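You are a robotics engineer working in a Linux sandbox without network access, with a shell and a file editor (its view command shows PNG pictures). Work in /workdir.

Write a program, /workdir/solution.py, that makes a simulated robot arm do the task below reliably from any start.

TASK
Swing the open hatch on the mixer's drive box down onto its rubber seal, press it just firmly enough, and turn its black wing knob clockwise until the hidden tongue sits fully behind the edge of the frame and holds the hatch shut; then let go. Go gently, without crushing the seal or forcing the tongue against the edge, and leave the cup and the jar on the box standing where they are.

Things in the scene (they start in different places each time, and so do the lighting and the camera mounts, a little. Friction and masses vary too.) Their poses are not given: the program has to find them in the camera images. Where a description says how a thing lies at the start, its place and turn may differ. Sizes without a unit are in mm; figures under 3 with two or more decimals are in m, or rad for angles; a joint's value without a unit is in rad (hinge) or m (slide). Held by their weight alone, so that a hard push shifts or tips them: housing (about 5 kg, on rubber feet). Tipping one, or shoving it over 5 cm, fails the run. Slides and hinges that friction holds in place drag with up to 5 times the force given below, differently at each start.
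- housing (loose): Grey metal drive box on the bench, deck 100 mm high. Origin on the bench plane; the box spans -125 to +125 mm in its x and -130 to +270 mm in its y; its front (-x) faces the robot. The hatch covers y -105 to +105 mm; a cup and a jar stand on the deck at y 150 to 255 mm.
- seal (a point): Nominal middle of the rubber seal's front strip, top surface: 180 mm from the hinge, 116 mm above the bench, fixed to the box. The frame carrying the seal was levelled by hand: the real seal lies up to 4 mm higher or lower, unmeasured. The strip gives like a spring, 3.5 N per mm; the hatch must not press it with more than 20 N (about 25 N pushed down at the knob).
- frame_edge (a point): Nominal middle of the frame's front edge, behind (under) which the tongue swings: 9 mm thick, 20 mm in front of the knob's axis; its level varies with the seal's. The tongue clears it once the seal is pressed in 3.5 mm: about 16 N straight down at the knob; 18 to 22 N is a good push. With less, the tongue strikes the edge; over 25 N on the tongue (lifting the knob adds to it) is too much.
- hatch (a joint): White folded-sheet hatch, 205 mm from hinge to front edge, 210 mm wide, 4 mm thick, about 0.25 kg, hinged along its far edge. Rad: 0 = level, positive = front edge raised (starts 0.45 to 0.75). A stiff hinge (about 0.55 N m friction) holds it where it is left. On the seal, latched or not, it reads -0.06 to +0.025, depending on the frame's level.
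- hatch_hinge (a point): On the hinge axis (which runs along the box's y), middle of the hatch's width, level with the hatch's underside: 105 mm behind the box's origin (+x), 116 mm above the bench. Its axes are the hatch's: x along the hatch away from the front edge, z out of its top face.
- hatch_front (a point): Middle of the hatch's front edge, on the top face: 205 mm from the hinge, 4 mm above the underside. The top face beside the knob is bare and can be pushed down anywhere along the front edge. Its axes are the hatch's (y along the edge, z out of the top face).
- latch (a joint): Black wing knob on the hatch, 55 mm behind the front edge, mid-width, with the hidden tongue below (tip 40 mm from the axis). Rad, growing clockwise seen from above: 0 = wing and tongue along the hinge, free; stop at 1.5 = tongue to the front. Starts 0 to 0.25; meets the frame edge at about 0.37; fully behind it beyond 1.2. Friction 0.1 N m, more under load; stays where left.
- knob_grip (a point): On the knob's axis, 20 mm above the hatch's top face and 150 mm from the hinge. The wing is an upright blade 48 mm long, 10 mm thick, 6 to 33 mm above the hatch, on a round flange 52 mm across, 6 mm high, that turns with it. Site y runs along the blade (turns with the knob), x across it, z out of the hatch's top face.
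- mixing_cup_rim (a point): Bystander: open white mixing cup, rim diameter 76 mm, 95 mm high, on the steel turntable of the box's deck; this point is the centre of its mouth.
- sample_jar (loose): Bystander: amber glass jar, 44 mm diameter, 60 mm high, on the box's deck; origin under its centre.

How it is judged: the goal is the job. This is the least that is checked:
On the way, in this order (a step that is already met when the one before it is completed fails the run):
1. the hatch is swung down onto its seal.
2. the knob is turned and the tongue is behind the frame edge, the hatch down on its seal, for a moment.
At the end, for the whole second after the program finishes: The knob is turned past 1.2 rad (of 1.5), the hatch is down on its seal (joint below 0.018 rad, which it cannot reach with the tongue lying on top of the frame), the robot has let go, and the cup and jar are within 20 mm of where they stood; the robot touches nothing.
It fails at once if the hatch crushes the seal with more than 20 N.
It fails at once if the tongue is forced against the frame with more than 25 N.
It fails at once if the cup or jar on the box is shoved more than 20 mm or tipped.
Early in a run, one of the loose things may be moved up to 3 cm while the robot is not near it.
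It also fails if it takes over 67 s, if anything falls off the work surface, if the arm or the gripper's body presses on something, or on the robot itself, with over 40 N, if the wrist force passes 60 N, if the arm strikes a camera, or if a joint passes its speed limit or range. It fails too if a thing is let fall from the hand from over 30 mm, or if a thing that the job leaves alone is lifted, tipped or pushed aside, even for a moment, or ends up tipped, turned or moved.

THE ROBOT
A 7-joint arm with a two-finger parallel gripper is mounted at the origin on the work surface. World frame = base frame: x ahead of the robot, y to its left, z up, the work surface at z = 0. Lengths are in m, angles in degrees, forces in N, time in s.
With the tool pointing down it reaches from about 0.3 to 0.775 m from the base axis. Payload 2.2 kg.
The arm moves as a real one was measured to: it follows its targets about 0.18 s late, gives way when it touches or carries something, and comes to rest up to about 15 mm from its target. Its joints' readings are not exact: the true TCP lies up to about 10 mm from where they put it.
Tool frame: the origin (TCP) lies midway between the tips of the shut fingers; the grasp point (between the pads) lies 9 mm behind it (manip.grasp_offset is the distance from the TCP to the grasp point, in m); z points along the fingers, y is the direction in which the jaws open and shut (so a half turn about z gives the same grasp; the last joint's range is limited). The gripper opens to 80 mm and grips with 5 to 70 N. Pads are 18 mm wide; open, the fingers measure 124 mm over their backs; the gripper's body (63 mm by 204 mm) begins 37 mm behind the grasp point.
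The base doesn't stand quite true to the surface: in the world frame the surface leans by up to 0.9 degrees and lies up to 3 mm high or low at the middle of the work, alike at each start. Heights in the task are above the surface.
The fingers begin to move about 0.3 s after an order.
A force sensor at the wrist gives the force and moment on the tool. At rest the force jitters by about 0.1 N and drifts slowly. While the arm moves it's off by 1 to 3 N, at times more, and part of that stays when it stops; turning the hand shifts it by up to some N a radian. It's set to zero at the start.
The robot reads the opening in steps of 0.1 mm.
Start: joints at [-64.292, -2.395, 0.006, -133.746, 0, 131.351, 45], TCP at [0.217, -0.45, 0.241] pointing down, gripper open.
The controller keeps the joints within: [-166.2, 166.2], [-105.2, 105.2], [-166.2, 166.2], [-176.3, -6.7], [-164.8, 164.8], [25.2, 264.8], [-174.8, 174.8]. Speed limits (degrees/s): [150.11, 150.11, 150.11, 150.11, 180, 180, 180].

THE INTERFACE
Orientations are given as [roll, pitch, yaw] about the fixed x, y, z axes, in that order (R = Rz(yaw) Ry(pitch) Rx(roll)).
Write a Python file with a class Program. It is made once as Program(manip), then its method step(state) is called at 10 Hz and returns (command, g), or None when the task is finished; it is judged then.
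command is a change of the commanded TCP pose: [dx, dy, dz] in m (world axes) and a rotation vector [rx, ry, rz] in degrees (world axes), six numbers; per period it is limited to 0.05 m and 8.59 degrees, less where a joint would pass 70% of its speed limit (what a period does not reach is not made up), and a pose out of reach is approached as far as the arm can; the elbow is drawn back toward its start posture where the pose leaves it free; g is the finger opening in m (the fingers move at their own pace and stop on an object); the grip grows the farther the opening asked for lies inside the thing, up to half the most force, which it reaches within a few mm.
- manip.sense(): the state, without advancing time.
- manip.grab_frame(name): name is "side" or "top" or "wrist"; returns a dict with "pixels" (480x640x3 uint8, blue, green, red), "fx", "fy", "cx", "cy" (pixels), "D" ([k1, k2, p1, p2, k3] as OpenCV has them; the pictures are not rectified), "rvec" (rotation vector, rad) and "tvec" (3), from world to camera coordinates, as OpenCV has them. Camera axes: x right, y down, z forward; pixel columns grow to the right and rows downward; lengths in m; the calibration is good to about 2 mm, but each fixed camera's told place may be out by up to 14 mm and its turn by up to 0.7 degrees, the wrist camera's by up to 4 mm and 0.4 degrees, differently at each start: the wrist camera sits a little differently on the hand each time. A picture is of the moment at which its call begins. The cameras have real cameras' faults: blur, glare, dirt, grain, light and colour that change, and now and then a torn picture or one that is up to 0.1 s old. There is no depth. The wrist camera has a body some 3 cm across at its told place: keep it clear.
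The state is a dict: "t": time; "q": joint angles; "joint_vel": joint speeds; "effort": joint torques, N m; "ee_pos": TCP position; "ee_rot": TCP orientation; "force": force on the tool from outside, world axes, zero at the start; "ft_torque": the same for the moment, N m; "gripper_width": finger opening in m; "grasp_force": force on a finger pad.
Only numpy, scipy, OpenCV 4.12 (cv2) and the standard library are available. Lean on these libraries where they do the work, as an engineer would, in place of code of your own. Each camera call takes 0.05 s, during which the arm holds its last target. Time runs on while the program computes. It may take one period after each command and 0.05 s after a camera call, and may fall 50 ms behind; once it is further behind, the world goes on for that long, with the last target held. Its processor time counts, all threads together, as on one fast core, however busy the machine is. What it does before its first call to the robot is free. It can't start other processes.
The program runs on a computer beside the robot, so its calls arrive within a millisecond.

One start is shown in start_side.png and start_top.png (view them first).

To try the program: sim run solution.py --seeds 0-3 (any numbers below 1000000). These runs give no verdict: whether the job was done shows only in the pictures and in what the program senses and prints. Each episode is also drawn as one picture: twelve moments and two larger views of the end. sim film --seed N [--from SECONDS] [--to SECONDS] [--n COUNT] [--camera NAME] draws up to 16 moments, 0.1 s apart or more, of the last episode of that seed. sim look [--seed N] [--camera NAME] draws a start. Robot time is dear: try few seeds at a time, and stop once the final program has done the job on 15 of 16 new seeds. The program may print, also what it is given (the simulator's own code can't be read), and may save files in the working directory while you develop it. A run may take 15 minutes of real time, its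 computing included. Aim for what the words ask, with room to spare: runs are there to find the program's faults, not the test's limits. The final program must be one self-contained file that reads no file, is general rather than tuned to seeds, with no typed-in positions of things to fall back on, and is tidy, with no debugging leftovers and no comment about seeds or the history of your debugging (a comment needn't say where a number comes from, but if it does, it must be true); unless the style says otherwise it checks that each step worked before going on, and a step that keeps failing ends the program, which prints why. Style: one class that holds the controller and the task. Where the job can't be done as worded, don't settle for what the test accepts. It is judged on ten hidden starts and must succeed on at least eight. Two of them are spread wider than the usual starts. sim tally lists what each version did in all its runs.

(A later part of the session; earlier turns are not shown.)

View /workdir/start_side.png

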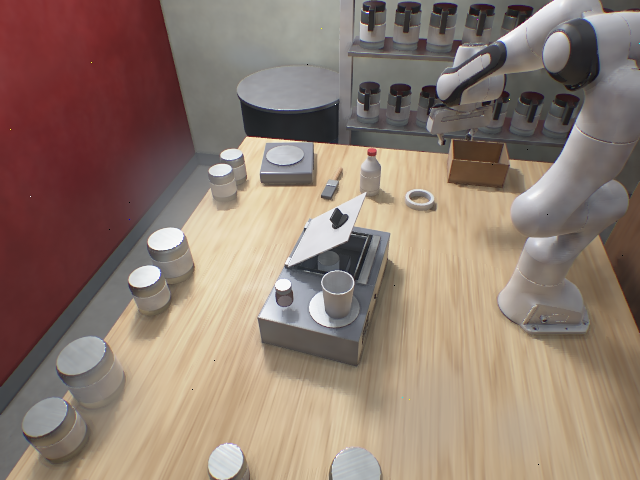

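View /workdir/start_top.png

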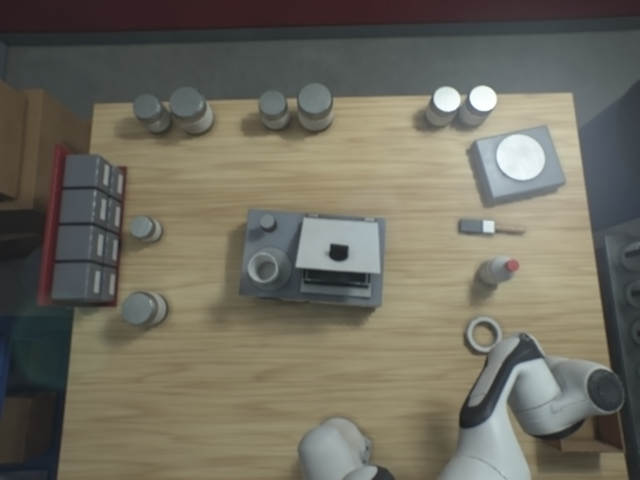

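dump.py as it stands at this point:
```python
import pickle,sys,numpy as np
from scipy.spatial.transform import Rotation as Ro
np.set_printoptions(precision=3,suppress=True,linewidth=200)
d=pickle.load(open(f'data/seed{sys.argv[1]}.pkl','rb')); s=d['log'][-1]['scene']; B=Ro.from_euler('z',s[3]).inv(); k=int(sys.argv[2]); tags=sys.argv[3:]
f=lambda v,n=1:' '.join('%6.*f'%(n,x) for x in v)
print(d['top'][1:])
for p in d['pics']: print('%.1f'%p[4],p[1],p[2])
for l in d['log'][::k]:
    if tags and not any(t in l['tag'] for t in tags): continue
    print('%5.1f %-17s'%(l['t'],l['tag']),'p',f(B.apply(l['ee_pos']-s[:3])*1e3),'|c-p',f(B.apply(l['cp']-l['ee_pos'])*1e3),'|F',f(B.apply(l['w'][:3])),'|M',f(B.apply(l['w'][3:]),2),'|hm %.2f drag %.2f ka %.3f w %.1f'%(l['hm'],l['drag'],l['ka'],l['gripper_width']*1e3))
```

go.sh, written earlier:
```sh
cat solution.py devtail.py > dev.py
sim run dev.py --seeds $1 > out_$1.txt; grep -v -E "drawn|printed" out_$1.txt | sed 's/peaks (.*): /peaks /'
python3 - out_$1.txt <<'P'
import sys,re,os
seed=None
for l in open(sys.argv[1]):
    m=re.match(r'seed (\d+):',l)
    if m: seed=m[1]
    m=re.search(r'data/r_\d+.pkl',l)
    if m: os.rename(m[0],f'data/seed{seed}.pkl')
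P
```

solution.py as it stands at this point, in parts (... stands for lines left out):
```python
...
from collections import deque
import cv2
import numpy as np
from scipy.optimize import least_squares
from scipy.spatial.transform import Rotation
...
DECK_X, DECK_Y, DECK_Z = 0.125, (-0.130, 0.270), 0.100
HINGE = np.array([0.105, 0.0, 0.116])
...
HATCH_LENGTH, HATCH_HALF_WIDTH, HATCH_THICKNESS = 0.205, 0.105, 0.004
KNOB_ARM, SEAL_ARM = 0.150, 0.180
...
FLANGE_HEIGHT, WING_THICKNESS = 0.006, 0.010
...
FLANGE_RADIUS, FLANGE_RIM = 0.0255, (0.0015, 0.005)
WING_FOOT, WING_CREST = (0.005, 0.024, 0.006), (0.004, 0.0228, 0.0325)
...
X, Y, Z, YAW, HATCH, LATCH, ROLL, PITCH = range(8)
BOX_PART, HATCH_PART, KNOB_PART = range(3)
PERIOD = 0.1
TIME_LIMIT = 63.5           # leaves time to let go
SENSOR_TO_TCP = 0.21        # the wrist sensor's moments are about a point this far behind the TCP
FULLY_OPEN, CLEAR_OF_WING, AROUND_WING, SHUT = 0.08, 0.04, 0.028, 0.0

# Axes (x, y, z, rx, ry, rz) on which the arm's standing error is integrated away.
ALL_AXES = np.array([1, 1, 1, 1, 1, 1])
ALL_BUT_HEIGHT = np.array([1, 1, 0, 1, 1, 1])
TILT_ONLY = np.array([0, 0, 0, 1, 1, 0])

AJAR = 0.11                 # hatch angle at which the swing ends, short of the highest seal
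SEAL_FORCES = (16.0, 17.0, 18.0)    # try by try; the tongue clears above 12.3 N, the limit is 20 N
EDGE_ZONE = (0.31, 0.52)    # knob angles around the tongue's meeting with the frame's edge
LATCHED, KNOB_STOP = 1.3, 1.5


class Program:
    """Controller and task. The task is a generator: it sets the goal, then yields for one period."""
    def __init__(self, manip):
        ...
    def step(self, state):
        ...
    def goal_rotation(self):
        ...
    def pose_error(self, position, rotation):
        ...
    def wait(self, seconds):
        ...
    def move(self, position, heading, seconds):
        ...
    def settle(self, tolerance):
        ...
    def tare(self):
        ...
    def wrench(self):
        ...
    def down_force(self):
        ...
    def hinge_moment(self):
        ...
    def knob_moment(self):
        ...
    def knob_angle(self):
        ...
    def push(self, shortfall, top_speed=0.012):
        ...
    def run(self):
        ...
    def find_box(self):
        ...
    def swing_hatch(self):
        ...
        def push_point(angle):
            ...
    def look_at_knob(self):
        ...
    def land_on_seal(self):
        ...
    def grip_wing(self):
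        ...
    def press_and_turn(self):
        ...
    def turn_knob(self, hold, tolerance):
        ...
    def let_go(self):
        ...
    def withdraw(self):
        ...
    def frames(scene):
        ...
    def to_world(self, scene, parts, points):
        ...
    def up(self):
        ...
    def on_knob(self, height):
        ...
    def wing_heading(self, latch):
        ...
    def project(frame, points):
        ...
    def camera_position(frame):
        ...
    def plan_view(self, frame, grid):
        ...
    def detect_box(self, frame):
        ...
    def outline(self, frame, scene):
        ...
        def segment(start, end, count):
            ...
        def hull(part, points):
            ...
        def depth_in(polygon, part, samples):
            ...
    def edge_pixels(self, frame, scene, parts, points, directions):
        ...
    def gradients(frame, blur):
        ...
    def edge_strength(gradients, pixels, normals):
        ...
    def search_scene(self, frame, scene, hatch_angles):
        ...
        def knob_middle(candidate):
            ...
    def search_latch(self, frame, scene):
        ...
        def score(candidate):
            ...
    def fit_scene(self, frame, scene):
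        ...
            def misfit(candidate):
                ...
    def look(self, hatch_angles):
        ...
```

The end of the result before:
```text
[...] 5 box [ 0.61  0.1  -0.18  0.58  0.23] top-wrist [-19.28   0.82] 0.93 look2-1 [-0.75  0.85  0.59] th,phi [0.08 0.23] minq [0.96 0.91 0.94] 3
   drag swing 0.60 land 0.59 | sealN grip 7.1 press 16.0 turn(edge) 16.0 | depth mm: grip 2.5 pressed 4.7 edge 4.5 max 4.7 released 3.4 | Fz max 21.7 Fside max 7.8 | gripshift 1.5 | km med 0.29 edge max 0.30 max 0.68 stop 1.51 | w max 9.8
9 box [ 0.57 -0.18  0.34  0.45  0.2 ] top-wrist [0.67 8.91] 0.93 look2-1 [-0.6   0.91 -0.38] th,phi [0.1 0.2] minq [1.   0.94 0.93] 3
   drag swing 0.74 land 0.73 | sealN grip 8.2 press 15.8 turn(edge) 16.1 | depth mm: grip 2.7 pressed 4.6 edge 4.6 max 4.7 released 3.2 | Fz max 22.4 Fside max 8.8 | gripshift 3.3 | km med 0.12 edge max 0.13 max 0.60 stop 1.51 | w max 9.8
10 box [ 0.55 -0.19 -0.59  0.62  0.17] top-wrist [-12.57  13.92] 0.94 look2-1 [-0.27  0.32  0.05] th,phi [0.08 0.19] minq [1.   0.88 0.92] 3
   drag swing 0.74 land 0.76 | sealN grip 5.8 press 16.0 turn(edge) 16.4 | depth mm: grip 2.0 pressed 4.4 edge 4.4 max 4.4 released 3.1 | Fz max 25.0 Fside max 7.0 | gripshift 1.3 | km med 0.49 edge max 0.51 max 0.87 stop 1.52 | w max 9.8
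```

```bash
cd /workdir; grep drawn out_0-5.txt; cp solution.py keep.py; sed -i 's/^SEAL_FORCES = (16.0, 17.0, 18.0)/SEAL_FORCES = (9.0, 16.0, 18.0)/' solution.py; bash go.sh 4-5; cp keep.py solution.py; python3 dump.py 5 1 press_an | awk '{print}' | cut -c1-200 | sed -n '30,95p'; python3 - <<'E'
import pickle,numpy as np
for n in (4,5):
    L=pickle.load(open(f'/workdir/data/seed{n}.pkl','rb'))['log']
    print(n,[(round(l['ka'],2),round(l['km'],2)) for l in L if 'press_an' in l['tag'] and .25<l['ka']<.5])
E
cp $(grep "seed 1 drawn" out_0-5.txt | sed 's/.*picture: //') m.png
```

View /workdir/m.png

```text
seed 0 drawn, picture: /workdir/pics/film_36_0.png
seed 1 drawn, picture: /workdir/pics/film_36_1.png
seed 2 drawn, picture: /workdir/pics/film_36_2.png
seed 3 drawn, picture: /workdir/pics/film_36_3.png
seed 4 drawn, picture: /workdir/pics/film_36_4.png
seed 5 drawn, picture: /workdir/pics/film_36_5.png
seed 4: ran (39.13 s, 1.33 s of it while the program computed)
  peaks {'wrist_N': 15.29, 'joint_speed': 0.15}
    Latched: knob at 1.52 rad, hatch at 0.005 rad.
    data/r_1799223018504934.pkl
seed 5: ran (39.42 s, 1.32 s of it while the program computed)
  peaks {'wrist_N': 14.14, 'joint_speed': 0.22}
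    Latched: knob at 1.52 rad, hatch at 0.000 rad.
    data/r_1799223018343211.pkl
2 run
 27.0 press_an          p  -52.0    1.6  126.3 |c-p   -0.0    1.5  -17.9 |F   -1.3   -0.5   11.9 |M  -0.04   0.40  -0.04 |hm 2.18 drag 0.59 ka 0.235 w 9.8
 27.1 press_an          p  -52.0    1.6  126.3 |c-p   -0.1    1.5  -16.7 |F   -1.3   -0.4   11.9 |M  -0.06   0.41  -0.05 |hm 2.19 drag 0.59 ka 0.235 w 9.8
 27.2 press_an          p  -52.0    1.6  126.3 |c-p   -0.1    1.4  -15.5 |F   -1.4   -0.5   11.9 |M  -0.06   0.37  -0.04 |hm 2.14 drag 0.59 ka 0.236 w 9.8
 27.3 press_an/turn_kno p  -52.0    1.6  126.3 |c-p   -0.1    1.4  -14.8 |F   -1.3   -0.6   12.0 |M  -0.01   0.42  -0.05 |hm 2.22 drag 0.59 ka 0.236 w 9.8
 27.4 press_an/turn_kno p  -52.0    1.6  126.3 |c-p   -0.1    1.4  -14.1 |F   -1.5   -0.5   11.8 |M  -0.05   0.37  -0.04 |hm 2.15 drag 0.59 ka 0.236 w 9.8
 27.5 press_an/turn_kno p  -52.0    1.6  126.4 |c-p   -0.2    1.4  -13.4 |F   -1.3   -0.7   11.9 |M  -0.06   0.42   0.12 |hm 2.20 drag 0.59 ka 0.239 w 9.8
 27.6 press_an/turn_kno p  -52.0    1.6  126.4 |c-p   -0.2    1.4  -12.7 |F   -1.4   -1.1   11.6 |M  -0.06   0.39   0.28 |hm 2.13 drag 0.59 ka 0.243 w 9.8
 27.7 press_an/turn_kno p  -52.0    1.6  126.4 |c-p   -0.2    1.4  -12.1 |F   -1.1   -1.2   11.5 |M  -0.03   0.44   0.30 |hm 2.17 drag 0.59 ka 0.250 w 9.8
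 27.8 press_an/turn_kno p  -51.9    1.6  126.4 |c-p   -0.3    1.4  -11.8 |F   -1.3   -0.8   10.5 |M  -0.06   0.32   0.30 |hm 1.89 drag 0.59 ka 0.260 w 9.8
 27.9 press_an/turn_kno p  -51.9    1.6  126.4 |c-p   -0.3    1.4  -11.6 |F   -0.7   -0.4    9.9 |M  -0.12   0.38   0.30 |hm 1.87 drag 0.59 ka 0.271 w 9.8
 28.0 press_an/turn_kno p  -51.9    1.6  126.4 |c-p   -0.3    1.4  -11.5 |F   -0.2   -0.7    9.6 |M  -0.04   0.41   0.28 |hm 1.86 drag 0.59 ka 0.283 w 9.8
 28.1 press_an/turn_kno p  -51.9    1.6  126.4 |c-p   -0.4    1.4  -11.5 |F   -0.3   -0.4    9.1 |M  -0.02   0.33   0.30 |hm 1.71 drag 0.59 ka 0.294 w 9.8
 28.2 press_an/turn_kno p  -51.8    1.6  126.5 |c-p   -0.4    1.4  -11.6 |F   -0.0    0.0    8.5 |M  -0.09   0.32   0.28 |hm 1.60 drag 0.59 ka 0.306 w 9.8
 28.3 press_an/turn_kno p  -51.8    1.6  126.5 |c-p   -0.4    1.4  -12.0 |F    0.8   -0.1    7.5 |M   0.02   0.39   0.29 |hm 1.53 drag 0.59 ka 0.318 w 9.8
 28.4 press_an/turn_kno p  -51.8    1.6  126.5 |c-p   -0.4    1.4  -12.6 |F    1.3    0.3    7.1 |M  -0.04   0.39   0.29 |hm 1.46 drag 0.59 ka 0.329 w 9.8
 28.5 press_an/turn_kno p  -51.8    1.5  126.5 |c-p   -0.4    1.5  -13.0 |F    0.8    0.3    7.3 |M  -0.03   0.34   0.30 |hm 1.45 drag 0.59 ka 0.341 w 9.8
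 28.6 press_an/turn_kno p  -51.7    1.5  126.5 |c-p   -0.4    1.5  -13.3 |F    0.6    0.1    7.8 |M   0.02   0.34   0.29 |hm 1.52 drag 0.59 ka 0.353 w 9.8
 28.7 press_an/turn_kno p  -51.7    1.5  126.5 |c-p   -0.5    1.5  -13.6 |F    0.1    0.0    7.9 |M   0.04   0.27   0.30 |hm 1.47 drag 0.59 ka 0.364 w 9.8
 28.8 press_an/turn_kno p  -51.7    1.5  126.5 |c-p   -0.5    1.5  -13.8 |F    0.1   -0.1    8.4 |M   0.05   0.27   0.30 |hm 1.54 drag 0.59 ka 0.376 w 9.8
 28.9 press_an/turn_kno p  -51.6    1.5  126.4 |c-p   -0.5    1.5  -14.0 |F    0.3   -0.3    8.3 |M   0.07   0.31   0.29 |hm 1.57 drag 0.59 ka 0.388 w 9.8
 29.0 press_an/turn_kno p  -51.6    1.5  126.4 |c-p   -0.5    1.5  -14.2 |F    0.4   -0.1    8.1 |M   0.05   0.32   0.31 |hm 1.54 drag 0.59 ka 0.400 w 9.8
 29.1 press_an/turn_kno p  -51.6    1.5  126.4 |c-p   -0.5    1.6  -14.5 |F    0.4   -0.3    8.1 |M   0.11   0.34   0.31 |hm 1.56 drag 0.59 ka 0.412 w 9.8
 29.2 press_an/turn_kno p  -51.6    1.4  126.4 |c-p   -0.6    1.6  -14.5 |F   -0.1   -0.4    8.7 |M   0.10   0.19   0.32 |hm 1.51 drag 0.59 ka 0.423 w 9.8
 29.3 press_an/turn_kno p  -51.5    1.4  126.4 |c-p   -0.6    1.6  -14.6 |F    0.1   -0.0    8.6 |M   0.04   0.23   0.32 |hm 1.53 drag 0.59 ka 0.435 w 9.8
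 29.4 press_an/turn_kno p  -51.5    1.4  126.3 |c-p   -0.6    1.6  -14.6 |F   -0.2   -0.4    8.5 |M   0.12   0.16   0.32 |hm 1.44 drag 0.59 ka 0.447 w 9.8
 29.5 press_an/turn_kno p  -51.5    1.4  126.2 |c-p   -0.6    1.6  -14.6 |F   -0.2   -0.2    8.9 |M   0.07   0.16   0.34 |hm 1.50 drag 0.59 ka 0.459 w 9.8
 29.6 press_an/turn_kno p  -51.5    1.4  126.2 |c-p   -0.7    1.7  -14.6 |F    0.1   -0.5    9.1 |M   0.14   0.19   0.32 |hm 1.57 drag 0.59 ka 0.471 w 9.8
 29.7 press_an/turn_kno p  -51.4    1.4  126.2 |c-p   -0.7    1.7  -14.7 |F   -0.4   -0.3    8.6 |M   0.09   0.10   0.31 |hm 1.39 drag 0.59 ka 0.483 w 9.8
 29.8 press_an/turn_kno p  -51.4    1.3  126.1 |c-p   -0.7    1.7  -14.7 |F   -0.5   -0.2    8.7 |M   0.06   0.05   0.31 |hm 1.36 drag 0.59 ka 0.494 w 9.8
 29.9 press_an/turn_kno p  -51.4    1.3  126.1 |c-p   -0.7    1.7  -14.7 |F   -0.5   -0.6    8.9 |M   0.14   0.04   0.34 |hm 1.38 drag 0.59 ka 0.506 w 9.8
 30.0 press_an/turn_kno p  -51.4    1.3  126.1 |c-p   -0.8    1.7  -14.7 |F   -0.1   -0.3    9.2 |M   0.09   0.11   0.33 |hm 1.49 drag 0.59 ka 0.518 w 9.8
 30.1 press_an/turn_kno p  -51.3    1.3  126.1 |c-p   -0.8    1.7  -14.7 |F   -0.3    0.1    9.1 |M   0.01   0.04   0.32 |hm 1.41 drag 0.59 ka 0.530 w 9.8
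 30.2 press_an/turn_kno p  -51.3    1.3  126.1 |c-p   -0.8    1.8  -14.7 |F   -0.2   -0.0    8.8 |M   0.01   0.07   0.34 |hm 1.39 drag 0.59 ka 0.543 w 9.8
 30.3 press_an/turn_kno p  -51.2    1.2  126.0 |c-p   -0.9    1.8  -14.7 |F   -0.2   -0.1    9.2 |M   0.02   0.05   0.32 |hm 1.43 drag 0.59 ka 0.568 w 9.8
 30.4 press_an/turn_kno p  -51.2    1.2  126.0 |c-p   -0.9    1.8  -14.7 |F   -0.7    0.1    8.9 |M  -0.04  -0.09   0.32 |hm 1.24 drag 0.59 ka 0.602 w 9.8
 30.5 press_an/turn_kno p  -51.1    1.1  126.0 |c-p   -1.0    1.9  -14.7 |F   -0.1   -0.5    8.9 |M   0.08  -0.01   0.33 |hm 1.32 drag 0.59 ka 0.639 w 9.8
 30.6 press_an/turn_kno p  -51.0    1.1  126.0 |c-p   -1.1    2.0  -14.6 |F   -0.0   -0.1    9.5 |M  -0.00   0.03   0.31 |hm 1.46 drag 0.59 ka 0.679 w 9.8
 30.7 press_an/turn_kno p  -50.9    1.0  126.0 |c-p   -1.2    2.0  -14.6 |F   -0.1    0.0    9.1 |M  -0.02  -0.01   0.31 |hm 1.35 drag 0.59 ka 0.718 w 9.8
 30.8 press_an/turn_kno p  -50.9    1.0  126.0 |c-p   -1.2    2.1  -14.7 |F    0.0   -0.3    8.7 |M   0.03   0.00   0.32 |hm 1.31 drag 0.59 ka 0.758 w 9.8
 30.9 press_an/turn_kno p  -50.8    0.9  126.0 |c-p   -1.3    2.2  -14.8 |F   -0.2   -0.7    8.9 |M   0.09  -0.06   0.33 |hm 1.27 drag 0.59 ka 0.798 w 9.8
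 31.0 press_an/turn_kno p  -50.7    0.8  126.0 |c-p   -1.4    2.2  -14.8 |F   -0.5   -0.7    8.9 |M   0.08  -0.13   0.30 |hm 1.20 drag 0.59 ka 0.838 w 9.8
 31.1 press_an/turn_kno p  -50.6    0.7  126.0 |c-p   -1.5    2.3  -14.9 |F   -0.3   -0.3    8.9 |M  -0.00  -0.09   0.33 |hm 1.24 drag 0.59 ka 0.878 w 9.8
 31.2 press_an/turn_kno p  -50.6    0.7  126.0 |c-p   -1.5    2.4  -14.9 |F   -0.2   -0.9    9.0 |M   0.13  -0.08   0.32 |hm 1.26 drag 0.59 ka 0.918 w 9.8
 31.3 press_an/turn_kno p  -50.5    0.6  126.0 |c-p   -1.6    2.5  -14.8 |F   -0.0   -0.9    9.2 |M   0.08  -0.05   0.31 |hm 1.34 drag 0.59 ka 0.958 w 9.8
 31.4 press_an/turn_kno p  -50.4    0.5  126.0 |c-p   -1.6    2.6  -14.9 |F   -0.0   -0.5    8.7 |M  -0.00  -0.08   0.30 |hm 1.22 drag 0.59 ka 0.998 w 9.8
 31.5 press_an/turn_kno p  -50.4    0.4  126.0 |c-p   -1.7    2.7  -15.1 |F    0.1   -0.5    8.3 |M  -0.01  -0.08   0.32 |hm 1.16 drag 0.59 ka 1.038 w 9.8
 31.6 press_an/turn_kno p  -50.3    0.3  126.0 |c-p   -1.7    2.7  -15.2 |F   -0.7   -0.9    8.6 |M   0.07  -0.26   0.31 |hm 1.03 drag 0.59 ka 1.078 w 9.8
 31.7 press_an/turn_kno p  -50.3    0.2  126.0 |c-p   -1.8    2.8  -15.3 |F    0.1   -0.7    8.7 |M   0.01  -0.08   0.31 |hm 1.22 drag 0.59 ka 1.118 w 9.8
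 31.8 press_an/turn_kno p  -50.3    0.1  125.9 |c-p   -1.8    2.9  -15.4 |F   -0.4   -0.6    8.8 |M  -0.04  -0.14   0.29 |hm 1.17 drag 0.59 ka 1.158 w 9.8
 31.9 press_an/turn_kno p  -50.2    0.0  125.9 |c-p   -1.9    3.0  -15.3 |F   -0.4   -0.9    9.3 |M  -0.03  -0.17   0.32 |hm 1.22 drag 0.59 ka 1.198 w 9.8
 32.0 press_an/turn_kno p  -50.2   -0.1  125.9 |c-p   -1.9    3.1  -15.3 |F    0.1   -0.5    9.3 |M  -0.10  -0.08   0.30 |hm 1.30 drag 0.59 ka 1.238 w 9.8
 32.1 press_an/turn_kno p  -50.1   -0.2  125.9 |c-p   -1.9    3.2  -15.3 |F   -0.7   -0.8    9.0 |M  -0.05  -0.25   0.30 |hm 1.09 drag 0.59 ka 1.278 w 9.8
 32.2 press_an/turn_kno p  -50.1   -0.3  125.9 |c-p   -2.0    3.3  -15.4 |F   -0.1   -0.4    8.7 |M  -0.14  -0.13   0.30 |hm 1.17 drag 0.59 ka 1.318 w 9.8
 32.3 press_an/turn_kno p  -50.1   -0.4  125.9 |c-p   -2.0    3.4  -15.3 |F   -0.0   -0.2    9.3 |M  -0.18  -0.14   0.30 |hm 1.25 drag 0.59 ka 1.358 w 9.8
 32.4 press_an/turn_kno p  -50.1   -0.5  125.9 |c-p   -2.0    3.5  -15.4 |F   -0.1   -0.6    8.8 |M  -0.11  -0.14   0.29 |hm 1.17 drag 0.59 ka 1.397 w 9.8
 32.5 press_an/turn_kno p  -50.1   -0.5  125.9 |c-p   -2.0    3.6  -15.3 |F   -0.1   -0.6    9.4 |M  -0.13  -0.15   0.30 |hm 1.25 drag 0.59 ka 1.425 w 9.8
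 32.6 press_an/turn_kno p  -50.0   -0.6  125.9 |c-p   -2.0    3.6  -15.2 |F   -0.1   -0.8    9.4 |M  -0.14  -0.15   0.29 |hm 1.26 drag 0.59 ka 1.443 w 9.8
 32.7 press_an/turn_kno p  -50.0   -0.6  125.9 |c-p   -2.0    3.6  -15.1 |F   -0.4   -1.1    9.3 |M  -0.13  -0.23   0.28 |hm 1.16 drag 0.59 ka 1.457 w 9.8
 32.8 press_an/turn_kno p  -50.0   -0.6  125.9 |c-p   -2.0    3.7  -15.2 |F    0.2   -1.1    8.9 |M  -0.17  -0.12   0.31 |hm 1.20 drag 0.59 ka 1.470 w 9.8
 32.9 press_an/turn_kno p  -50.0   -0.6  125.9 |c-p   -2.0    3.7  -15.2 |F   -0.1   -1.6    8.9 |M  -0.13  -0.22   0.32 |hm 1.11 drag 0.59 ka 1.483 w 9.8
 33.0 press_an/turn_kno p  -50.0   -0.7  125.9 |c-p   -2.0    3.7  -15.2 |F    0.0   -1.3    9.2 |M  -0.21  -0.20   0.30 |hm 1.17 drag 0.59 ka 1.495 w 9.8
 33.1 press_an/turn_kno p  -50.0   -0.7  125.9 |c-p   -2.0    3.7  -15.1 |F    0.1   -1.7    9.2 |M  -0.16  -0.23   0.40 |hm 1.15 drag 0.59 ka 1.507 w 9.8
 33.2 press_an/turn_kno p  -50.0   -0.7  125.9 |c-p   -2.0    3.7  -15.2 |F    0.5   -1.8    8.9 |M  -0.13  -0.11   0.53 |hm 1.24 drag 0.59 ka 1.515 w 9.8
4 [(np.float64(0.26), np.float64(0.48)), (np.float64(0.27), np.float64(0.47)), (np.float64(0.28), np.float64(0.5)), (np.float64(0.29), np.float64(0.49)), (np.float64(0.31), np.float64(0.48)), (np.float64(0.32), np.float64(0.48)), (np.float64(0.33), np.float64(0.5)), (np.float64(0.34), np.float64(0.49)), (np.float64(0.35), np.float64(0.49)), (np.float64(0.36), np.float64(0.49)), (np.float64(0.37), np.float64(0.5)), (np.float64(0.39), np.float64(0.49)), (np.float64(0.4), np.float64(0.51)), (np.float64(0.41), np.float64(0.48)), (np.float64(0.42), np.float64(0.51)), (np.float64(0.43), np.float64(0.51)), (np.float64(0.45), np.float64(0.53)), (np.float64(0.46), np.float64(0.51)), (np.float64(0.47), np.float64(0.55)), (np.float64(0.48), np.float64(0.54)), (np.float64(0.49), np.float64(0.53))]
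5 [(np.float64(0.25), np.float64(0.3)), (np.float64(0.26), np.float64(0.3)), (np.float64(0.27), np.float64(0.3)), (np.float64(0.28), np.float64(0.28)), (np.float64(0.29), np.float64(0.3)), (np.float64(0.31), np.float64(0.28)), (np.float64(0.32), np.float64(0.29)), (np.float64(0.33), np.float64(0.29)), (np.float64(0.34), np.float64(0.29)), (np.float64(0.35), np.float64(0.28)), (np.float64(0.36), np.float64(0.3)), (np.float64(0.38), np.float64(0.29)), (np.float64(0.39), np.float64(0.29)), (np.float64(0.4), np.float64(0.31)), (np.float64(0.41), np.float64(0.3)), (np.float64(0.42), np.float64(0.31)), (np.float64(0.44), np.float64(0.31)), (np.float64(0.45), np.float64(0.31)), (np.float64(0.46), np.float64(0.34)), (np.float64(0.47), np.float64(0.31)), (np.float64(0.48), np.float64(0.31)), (np.float64(0.49), np.float64(0.31))]
```

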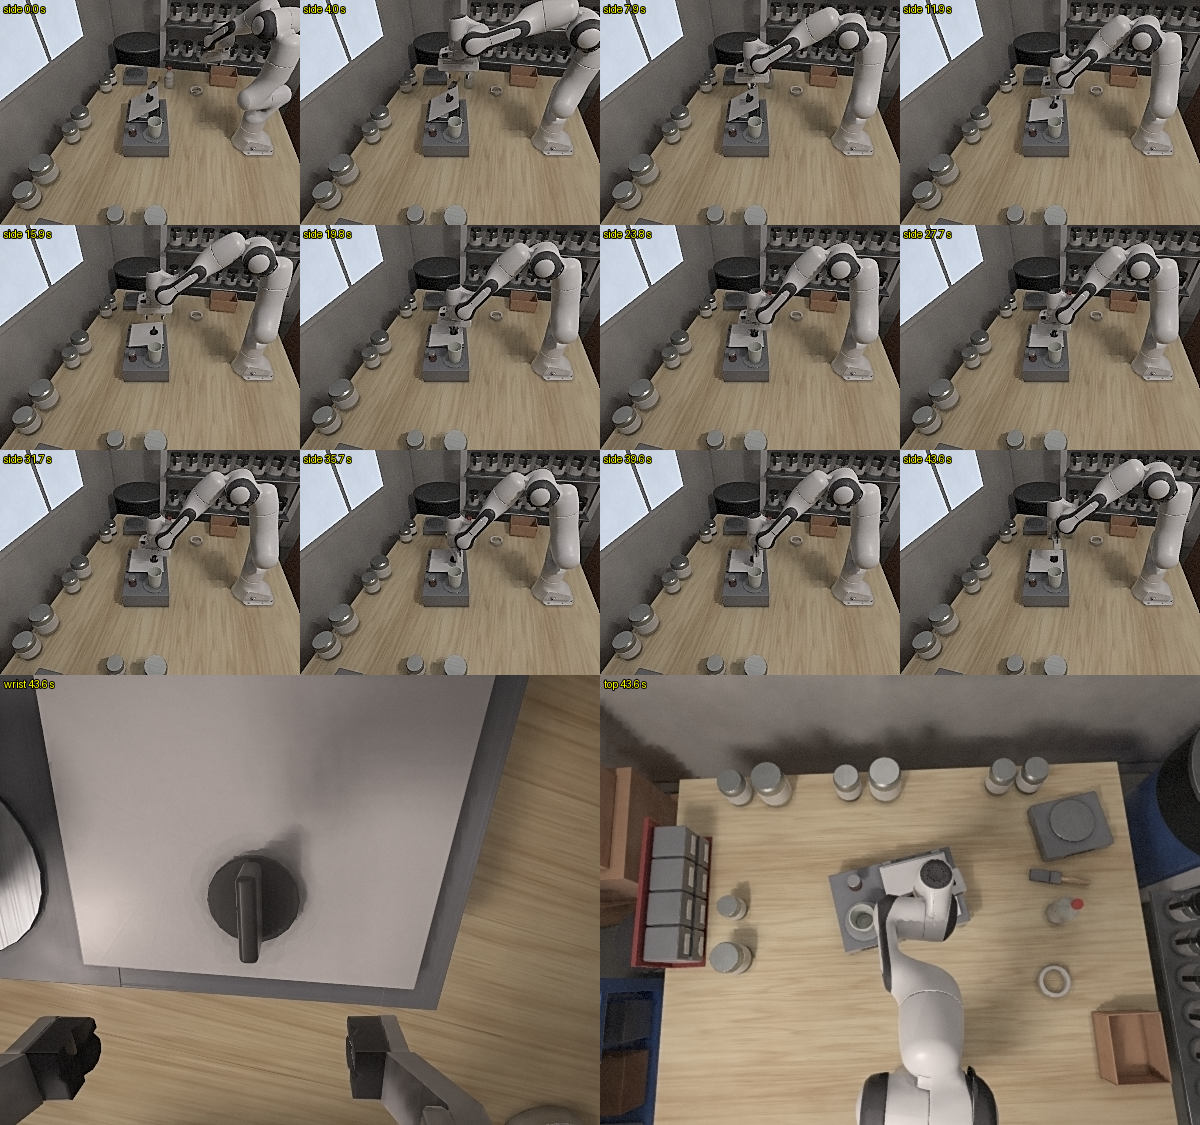

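```bash
cd /workdir; sed -i 's/^SEAL_FORCES = (16.0, 17.0, 18.0)/SEAL_FORCES = (3.0, 16.0, 18.0)/' solution.py; bash go.sh 2-3; cp keep.py solution.py; python3 - <<'E'
import pickle,numpy as np
for n in (2,3):
    L=pickle.load(open(f'/workdir/data/seed{n}.pkl','rb'))['log']
    print(n,' | '.join('%.1f a%.2f m%.2f h%.1f z%.1f'%(l['t'],l['ka'],l['km'],l['hm'],l['ee_pos'][2]*1e3) for l in L if 'press_an' in l['tag'] and l['ka']<.6))
E
```

```text
seed 2: ran (45.73 s, 1.32 s of it while the program computed)
  peaks {'wrist_N': 25.79, 'joint_speed': 0.21}
    Latched: knob at 1.52 rad, hatch at -0.022 rad.
    data/r_1799223086119146.pkl
seed 3: ran (48.38 s, 1.28 s of it while the program computed)
  peaks {'wrist_N': 24.68, 'joint_speed': 0.29}
    Latched: knob at 1.52 rad, hatch at -0.008 rad.
    data/r_1799223087838631.pkl
2 run
2 24.8 a0.17 m0.12 h0.7 z126.9 | 24.9 a0.17 m0.12 h0.7 z126.9 | 25.0 a0.17 m0.12 h0.8 z126.9 | 25.1 a0.17 m0.12 h0.8 z126.9 | 25.2 a0.17 m0.12 h0.8 z126.9 | 25.3 a0.17 m0.11 h0.7 z127.0 | 25.4 a0.17 m0.11 h0.7 z126.9 | 25.5 a0.17 m0.12 h0.8 z126.9 | 25.6 a0.17 m0.11 h0.9 z126.9 | 25.7 a0.17 m0.12 h1.1 z126.9 | 25.8 a0.17 m0.12 h1.2 z126.9 | 25.9 a0.17 m0.11 h1.4 z126.8 | 26.0 a0.17 m0.12 h1.5 z126.8 | 26.1 a0.17 m0.10 h1.4 z126.8 | 26.2 a0.17 m0.11 h1.4 z126.8 | 26.3 a0.17 m0.12 h1.4 z126.8 | 26.4 a0.17 m0.13 h1.4 z126.8 | 26.5 a0.17 m0.29 h1.4 z126.8 | 26.6 a0.18 m0.47 h1.4 z126.8 | 26.7 a0.19 m0.46 h1.4 z126.9 | 26.8 a0.21 m0.48 h1.3 z126.9 | 26.9 a0.23 m0.48 h1.1 z126.9 | 27.0 a0.25 m0.48 h1.0 z126.9 | 27.1 a0.26 m0.48 h0.9 z126.9 | 27.2 a0.27 m0.44 h0.9 z126.9 | 27.3 a0.29 m0.46 h0.9 z126.9 | 27.4 a0.30 m0.46 h0.7 z126.9 | 27.5 a0.31 m0.46 h0.9 z126.9 | 27.6 a0.32 m0.45 h0.8 z126.9 | 27.7 a0.33 m0.45 h0.9 z126.9 | 27.8 a0.34 m0.46 h0.8 z126.9 | 27.9 a0.36 m0.45 h0.7 z127.0 | 28.0 a0.37 m0.47 h0.8 z127.0 | 28.1 a0.38 m0.44 h0.8 z127.0 | 28.2 a0.39 m0.47 h0.8 z127.0 | 28.3 a0.40 m0.53 h0.8 z127.0 | 28.4 a0.41 m0.58 h0.8 z127.0 | 28.5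 a0.42 m0.64 h0.8 z126.9 | 28.6 a0.43 m0.70 h0.8 z126.9 | 28.7 a0.44 m0.74 h0.8 z126.9 | 28.8 a0.45 m0.78 h0.8 z126.9 | 28.9 a0.45 m0.80 h0.8 z126.9 | 29.0 a0.45 m0.70 h0.7 z126.9 | 29.1 a0.43 m0.35 h0.8 z126.9 | 29.2 a0.42 m-0.14 h0.8 z126.9 | 29.3 a0.41 m-0.32 h0.7 z126.9 | 29.4 a0.39 m-0.40 h0.7 z126.9 | 29.5 a0.38 m-0.43 h0.6 z126.9 | 29.6 a0.37 m-0.42 h0.6 z126.9 | 29.7 a0.37 m-0.45 h0.5 z126.9 | 29.8 a0.37 m-0.44 h0.6 z126.9 | 29.9 a0.37 m-0.46 h0.5 z126.9 | 30.0 a0.37 m-0.46 h0.6 z126.9 | 30.1 a0.37 m-0.45 h0.8 z126.9 | 30.2 a0.37 m-0.44 h1.0 z126.8 | 30.3 a0.37 m-0.44 h1.2 z126.8 | 30.4 a0.37 m-0.46 h1.3 z126.8 | 30.5 a0.37 m-0.44 h1.5 z126.8 | 30.6 a0.37 m-0.44 h1.6 z126.7 | 30.7 a0.37 m-0.45 h1.8 z126.7 | 30.8 a0.37 m-0.44 h2.1 z126.7 | 30.9 a0.37 m-0.47 h2.1 z126.6 | 31.0 a0.37 m-0.44 h2.2 z126.5 | 31.1 a0.37 m-0.44 h2.3 z126.4 | 31.2 a0.37 m-0.45 h2.3 z126.3 | 31.3 a0.37 m-0.45 h2.4 z126.2 | 31.4 a0.37 m-0.46 h2.4 z126.1 | 31.5 a0.37 m-0.46 h2.5 z126.0 | 31.6 a0.37 m-0.45 h2.5 z125.9 | 31.7 a0.37 m-0.45 h2.6 z125.9 | 31.8 a0.37 m-0.44 h2.7 z125.8 | 31.9 a0.37 m-0.45 h2.8 z125.6 | 32.0 a0.37 m-0.45 h2.8 z125.5 | 32.1 a0.37 m-0.45 h2.9 z125.4 | 32.2 a0.37 m-0.45 h3.0 z125.3 | 32.3 a0.37 m-0.44 h3.1 z125.1 | 32.4 a0.37 m-0.45 h3.2 z125.0 | 32.5 a0.37 m-0.44 h3.3 z124.9 | 32.6 a0.37 m-0.44 h3.4 z124.8 | 32.7 a0.37 m-0.45 h3.4 z124.7 | 32.8 a0.37 m-0.45 h3.5 z124.6 | 32.9 a0.37 m-0.47 h3.5 z124.5 | 33.0 a0.37 m-0.46 h3.5 z124.5 | 33.1 a0.37 m-0.45 h3.6 z124.4 | 33.2 a0.37 m-0.44 h3.6 z124.4 | 33.3 a0.37 m-0.45 h3.6 z124.3 | 33.4 a0.37 m-0.44 h3.7 z124.3 | 33.5 a0.37 m-0.44 h3.7 z124.3 | 33.6 a0.37 m-0.42 h3.7 z124.3 | 33.7 a0.37 m-0.44 h3.7 z124.3 | 33.8 a0.37 m-0.45 h3.6 z124.3 | 33.9 a0.37 m-0.44 h3.7 z124.3 | 34.0 a0.37 m-0.41 h3.7 z124.3 | 34.1 a0.37 m-0.32 h3.7 z124.3 | 34.2 a0.37 m-0.21 h3.7 z124.3 | 34.3 a0.37 m-0.13 h3.7 z124.3 | 34.4 a0.38 m-0.02 h3.5 z124.3 | 34.5 a0.38 m0.13 h3.6 z124.3 | 34.6 a0.38 m0.32 h3.4 z124.3 | 34.7 a0.39 m0.47 h3.3 z124.3 |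 34.8 a0.39 m0.47 h3.4 z124.3 | 34.9 a0.40 m0.45 h3.2 z124.3 | 35.0 a0.42 m0.48 h3.1 z124.3 | 35.1 a0.43 m0.46 h3.1 z124.3 | 35.2 a0.44 m0.45 h3.2 z124.3 | 35.3 a0.45 m0.44 h3.1 z124.3 | 35.4 a0.46 m0.46 h3.0 z124.3 | 35.5 a0.48 m0.47 h3.0 z124.3 | 35.6 a0.49 m0.45 h3.0 z124.3 | 35.7 a0.50 m0.46 h3.0 z124.3 | 35.8 a0.51 m0.46 h3.1 z124.3 | 35.9 a0.52 m0.44 h3.0 z124.3 | 36.0 a0.54 m0.45 h3.1 z124.3 | 36.1 a0.56 m0.46 h2.9 z124.3 | 36.2 a0.60 m0.45 h3.0 z124.3
3 25.6 a0.13 m-0.10 h1.0 z129.3 | 25.7 a0.13 m-0.10 h1.0 z129.3 | 25.8 a0.13 m-0.10 h1.0 z129.3 | 25.9 a0.13 m-0.09 h1.0 z129.3 | 26.0 a0.13 m-0.09 h1.1 z129.3 | 26.1 a0.13 m-0.10 h1.0 z129.3 | 26.2 a0.13 m-0.08 h1.0 z129.3 | 26.3 a0.13 m-0.09 h1.0 z129.3 | 26.4 a0.13 m-0.09 h1.0 z129.3 | 26.5 a0.13 m-0.10 h1.1 z129.3 | 26.6 a0.13 m-0.10 h1.0 z129.3 | 26.7 a0.13 m-0.11 h1.0 z129.3 | 26.8 a0.13 m-0.10 h1.1 z129.3 | 26.9 a0.13 m-0.07 h1.1 z129.3 | 27.0 a0.13 m-0.09 h1.1 z129.3 | 27.1 a0.13 m-0.10 h1.1 z129.3 | 27.2 a0.13 m-0.08 h1.2 z129.3 | 27.3 a0.13 m-0.09 h1.2 z129.2 | 27.4 a0.13 m-0.09 h1.3 z129.2 | 27.5 a0.13 m-0.09 h1.2 z129.2 | 27.6 a0.13 m-0.10 h1.3 z129.2 | 27.7 a0.13 m-0.09 h1.2 z129.2 | 27.8 a0.13 m-0.09 h1.2 z129.2 | 27.9 a0.13 m-0.07 h1.2 z129.2 | 28.0 a0.14 m0.16 h1.2 z129.2 | 28.1 a0.15 m0.18 h1.3 z129.2 | 28.2 a0.16 m0.19 h1.3 z129.2 | 28.3 a0.18 m0.17 h1.3 z129.3 | 28.4 a0.20 m0.16 h1.3 z129.3 | 28.5 a0.22 m0.18 h1.2 z129.3 | 28.6 a0.24 m0.18 h1.1 z129.3 | 28.7 a0.26 m0.18 h1.0 z129.4 | 28.8 a0.27 m0.18 h0.9 z129.4 | 28.9 a0.28 m0.19 h0.9 z129.4 | 29.0 a0.29 m0.19 h0.9 z129.4 | 29.1 a0.30 m0.18 h0.8 z129.4 | 29.2 a0.32 m0.15 h0.8 z129.4 | 29.3 a0.33 m0.18 h0.8 z129.4 | 29.4 a0.34 m0.18 h0.8 z129.4 | 29.5 a0.35 m0.15 h0.7 z129.4 | 29.6 a0.36 m0.15 h0.7 z129.4 | 29.7 a0.38 m0.19 h0.7 z129.4 | 29.8 a0.39 m0.25 h0.7 z129.4 | 29.9 a0.40 m0.32 h0.8 z129.4 | 30.0 a0.41 m0.40 h0.7 z129.4 | 30.1 a0.42 m0.45 h0.7 z129.4 | 30.2 a0.42 m0.48 h0.6 z129.4 | 30.3 a0.42 m0.51 h0.6 z129.4 | 30.4 a0.42 m0.32 h0.6 z129.4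 | 30.5 a0.41 m0.05 h0.6 z129.4 | 30.6 a0.39 m-0.08 h0.7 z129.4 | 30.7 a0.37 m-0.14 h0.6 z129.4 | 30.8 a0.35 m-0.14 h0.6 z129.4 | 30.9 a0.33 m-0.16 h0.4 z129.4 | 31.0 a0.33 m-0.17 h0.4 z129.4 | 31.1 a0.32 m-0.16 h0.4 z129.4 | 31.2 a0.32 m-0.16 h0.4 z129.4 | 31.3 a0.32 m-0.16 h0.4 z129.4 | 31.4 a0.32 m-0.16 h0.5 z129.4 | 31.5 a0.32 m-0.16 h0.6 z129.4 | 31.6 a0.32 m-0.17 h0.7 z129.3 | 31.7 a0.32 m-0.17 h0.8 z129.3 | 31.8 a0.32 m-0.18 h0.9 z129.3 | 31.9 a0.32 m-0.18 h1.0 z129.3 | 32.0 a0.32 m-0.16 h1.0 z129.2 | 32.1 a0.32 m-0.16 h1.1 z129.2 | 32.2 a0.32 m-0.17 h1.3 z129.2 | 32.3 a0.32 m-0.18 h1.4 z129.2 | 32.4 a0.32 m-0.15 h1.4 z129.1 | 32.5 a0.32 m-0.16 h1.6 z129.1 | 32.6 a0.32 m-0.15 h1.7 z129.1 | 32.7 a0.32 m-0.16 h1.7 z128.9 | 32.8 a0.32 m-0.17 h1.8 z128.8 | 32.9 a0.32 m-0.17 h1.9 z128.7 | 33.0 a0.32 m-0.15 h2.0 z128.6 | 33.1 a0.32 m-0.16 h2.1 z128.5 | 33.2 a0.32 m-0.15 h2.2 z128.4 | 33.3 a0.32 m-0.16 h2.3 z128.2 | 33.4 a0.32 m-0.15 h2.3 z128.1 | 33.5 a0.32 m-0.16 h2.5 z128.0 | 33.6 a0.32 m-0.16 h2.6 z127.8 | 33.7 a0.32 m-0.15 h2.7 z127.7 | 33.8 a0.32 m-0.16 h2.8 z127.6 | 33.9 a0.32 m-0.16 h2.8 z127.5 | 34.0 a0.32 m-0.16 h2.9 z127.3 | 34.1 a0.32 m-0.15 h3.0 z127.2 | 34.2 a0.32 m-0.15 h3.0 z127.1 | 34.3 a0.32 m-0.16 h3.2 z127.0 | 34.4 a0.32 m-0.16 h3.2 z126.9 | 34.5 a0.32 m-0.15 h3.3 z126.8 | 34.6 a0.32 m-0.17 h3.4 z126.7 | 34.7 a0.32 m-0.16 h3.4 z126.6 | 34.8 a0.32 m-0.14 h3.5 z126.6 | 34.9 a0.32 m-0.14 h3.5 z126.5 | 35.0 a0.32 m-0.13 h3.4 z126.5 | 35.1 a0.32 m-0.15 h3.5 z126.4 | 35.2 a0.32 m-0.15 h3.5 z126.4 | 35.3 a0.32 m-0.14 h3.6 z126.4 | 35.4 a0.32 m-0.14 h3.5 z126.3 | 35.5 a0.32 m-0.14 h3.5 z126.3 | 35.6 a0.32 m-0.15 h3.6 z126.3 | 35.7 a0.32 m-0.14 h3.6 z126.3 | 35.8 a0.32 m-0.15 h3.6 z126.2 | 35.9 a0.32 m-0.16 h3.7 z126.2 | 36.0 a0.32 m-0.13 h3.6 z126.2 | 36.1 a0.32 m-0.15 h3.6 z126.2 | 36.2 a0.32 m-0.13 h3.6 z126.2 | 36.3 a0.32 m-0.13 h3.6 z126.2 | 36.4 a0.32 m-0.15 h3.6 z126.2 | 36.5 a0.32 m-0.14 h3.6 z126.2 | 36.6 a0.32 m-0.04 h3.6 z126.2 | 36.7 a0.33 m0.16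 h3.5 z126.3 | 36.8 a0.33 m0.18 h3.4 z126.3 | 36.9 a0.34 m0.16 h3.5 z126.3 | 37.0 a0.35 m0.17 h3.4 z126.3 | 37.1 a0.36 m0.18 h3.5 z126.3 | 37.2 a0.38 m0.21 h3.4 z126.3 | 37.3 a0.39 m0.18 h3.4 z126.3 | 37.4 a0.40 m0.19 h3.3 z126.3 | 37.5 a0.41 m0.17 h3.3 z126.3 | 37.6 a0.42 m0.16 h3.2 z126.3 | 37.7 a0.44 m0.17 h3.2 z126.3 | 37.8 a0.45 m0.18 h3.1 z126.3 | 37.9 a0.46 m0.18 h3.1 z126.3 | 38.0 a0.47 m0.17 h3.1 z126.3 | 38.1 a0.48 m0.17 h3.0 z126.3 | 38.2 a0.50 m0.17 h3.0 z126.3 | 38.3 a0.51 m0.17 h2.9 z126.3 | 38.4 a0.52 m0.17 h3.0 z126.3 | 38.5 a0.53 m0.18 h3.1 z126.3 | 38.6 a0.54 m0.20 h3.0 z126.3 | 38.7 a0.57 m0.18 h2.9 z126.3
```

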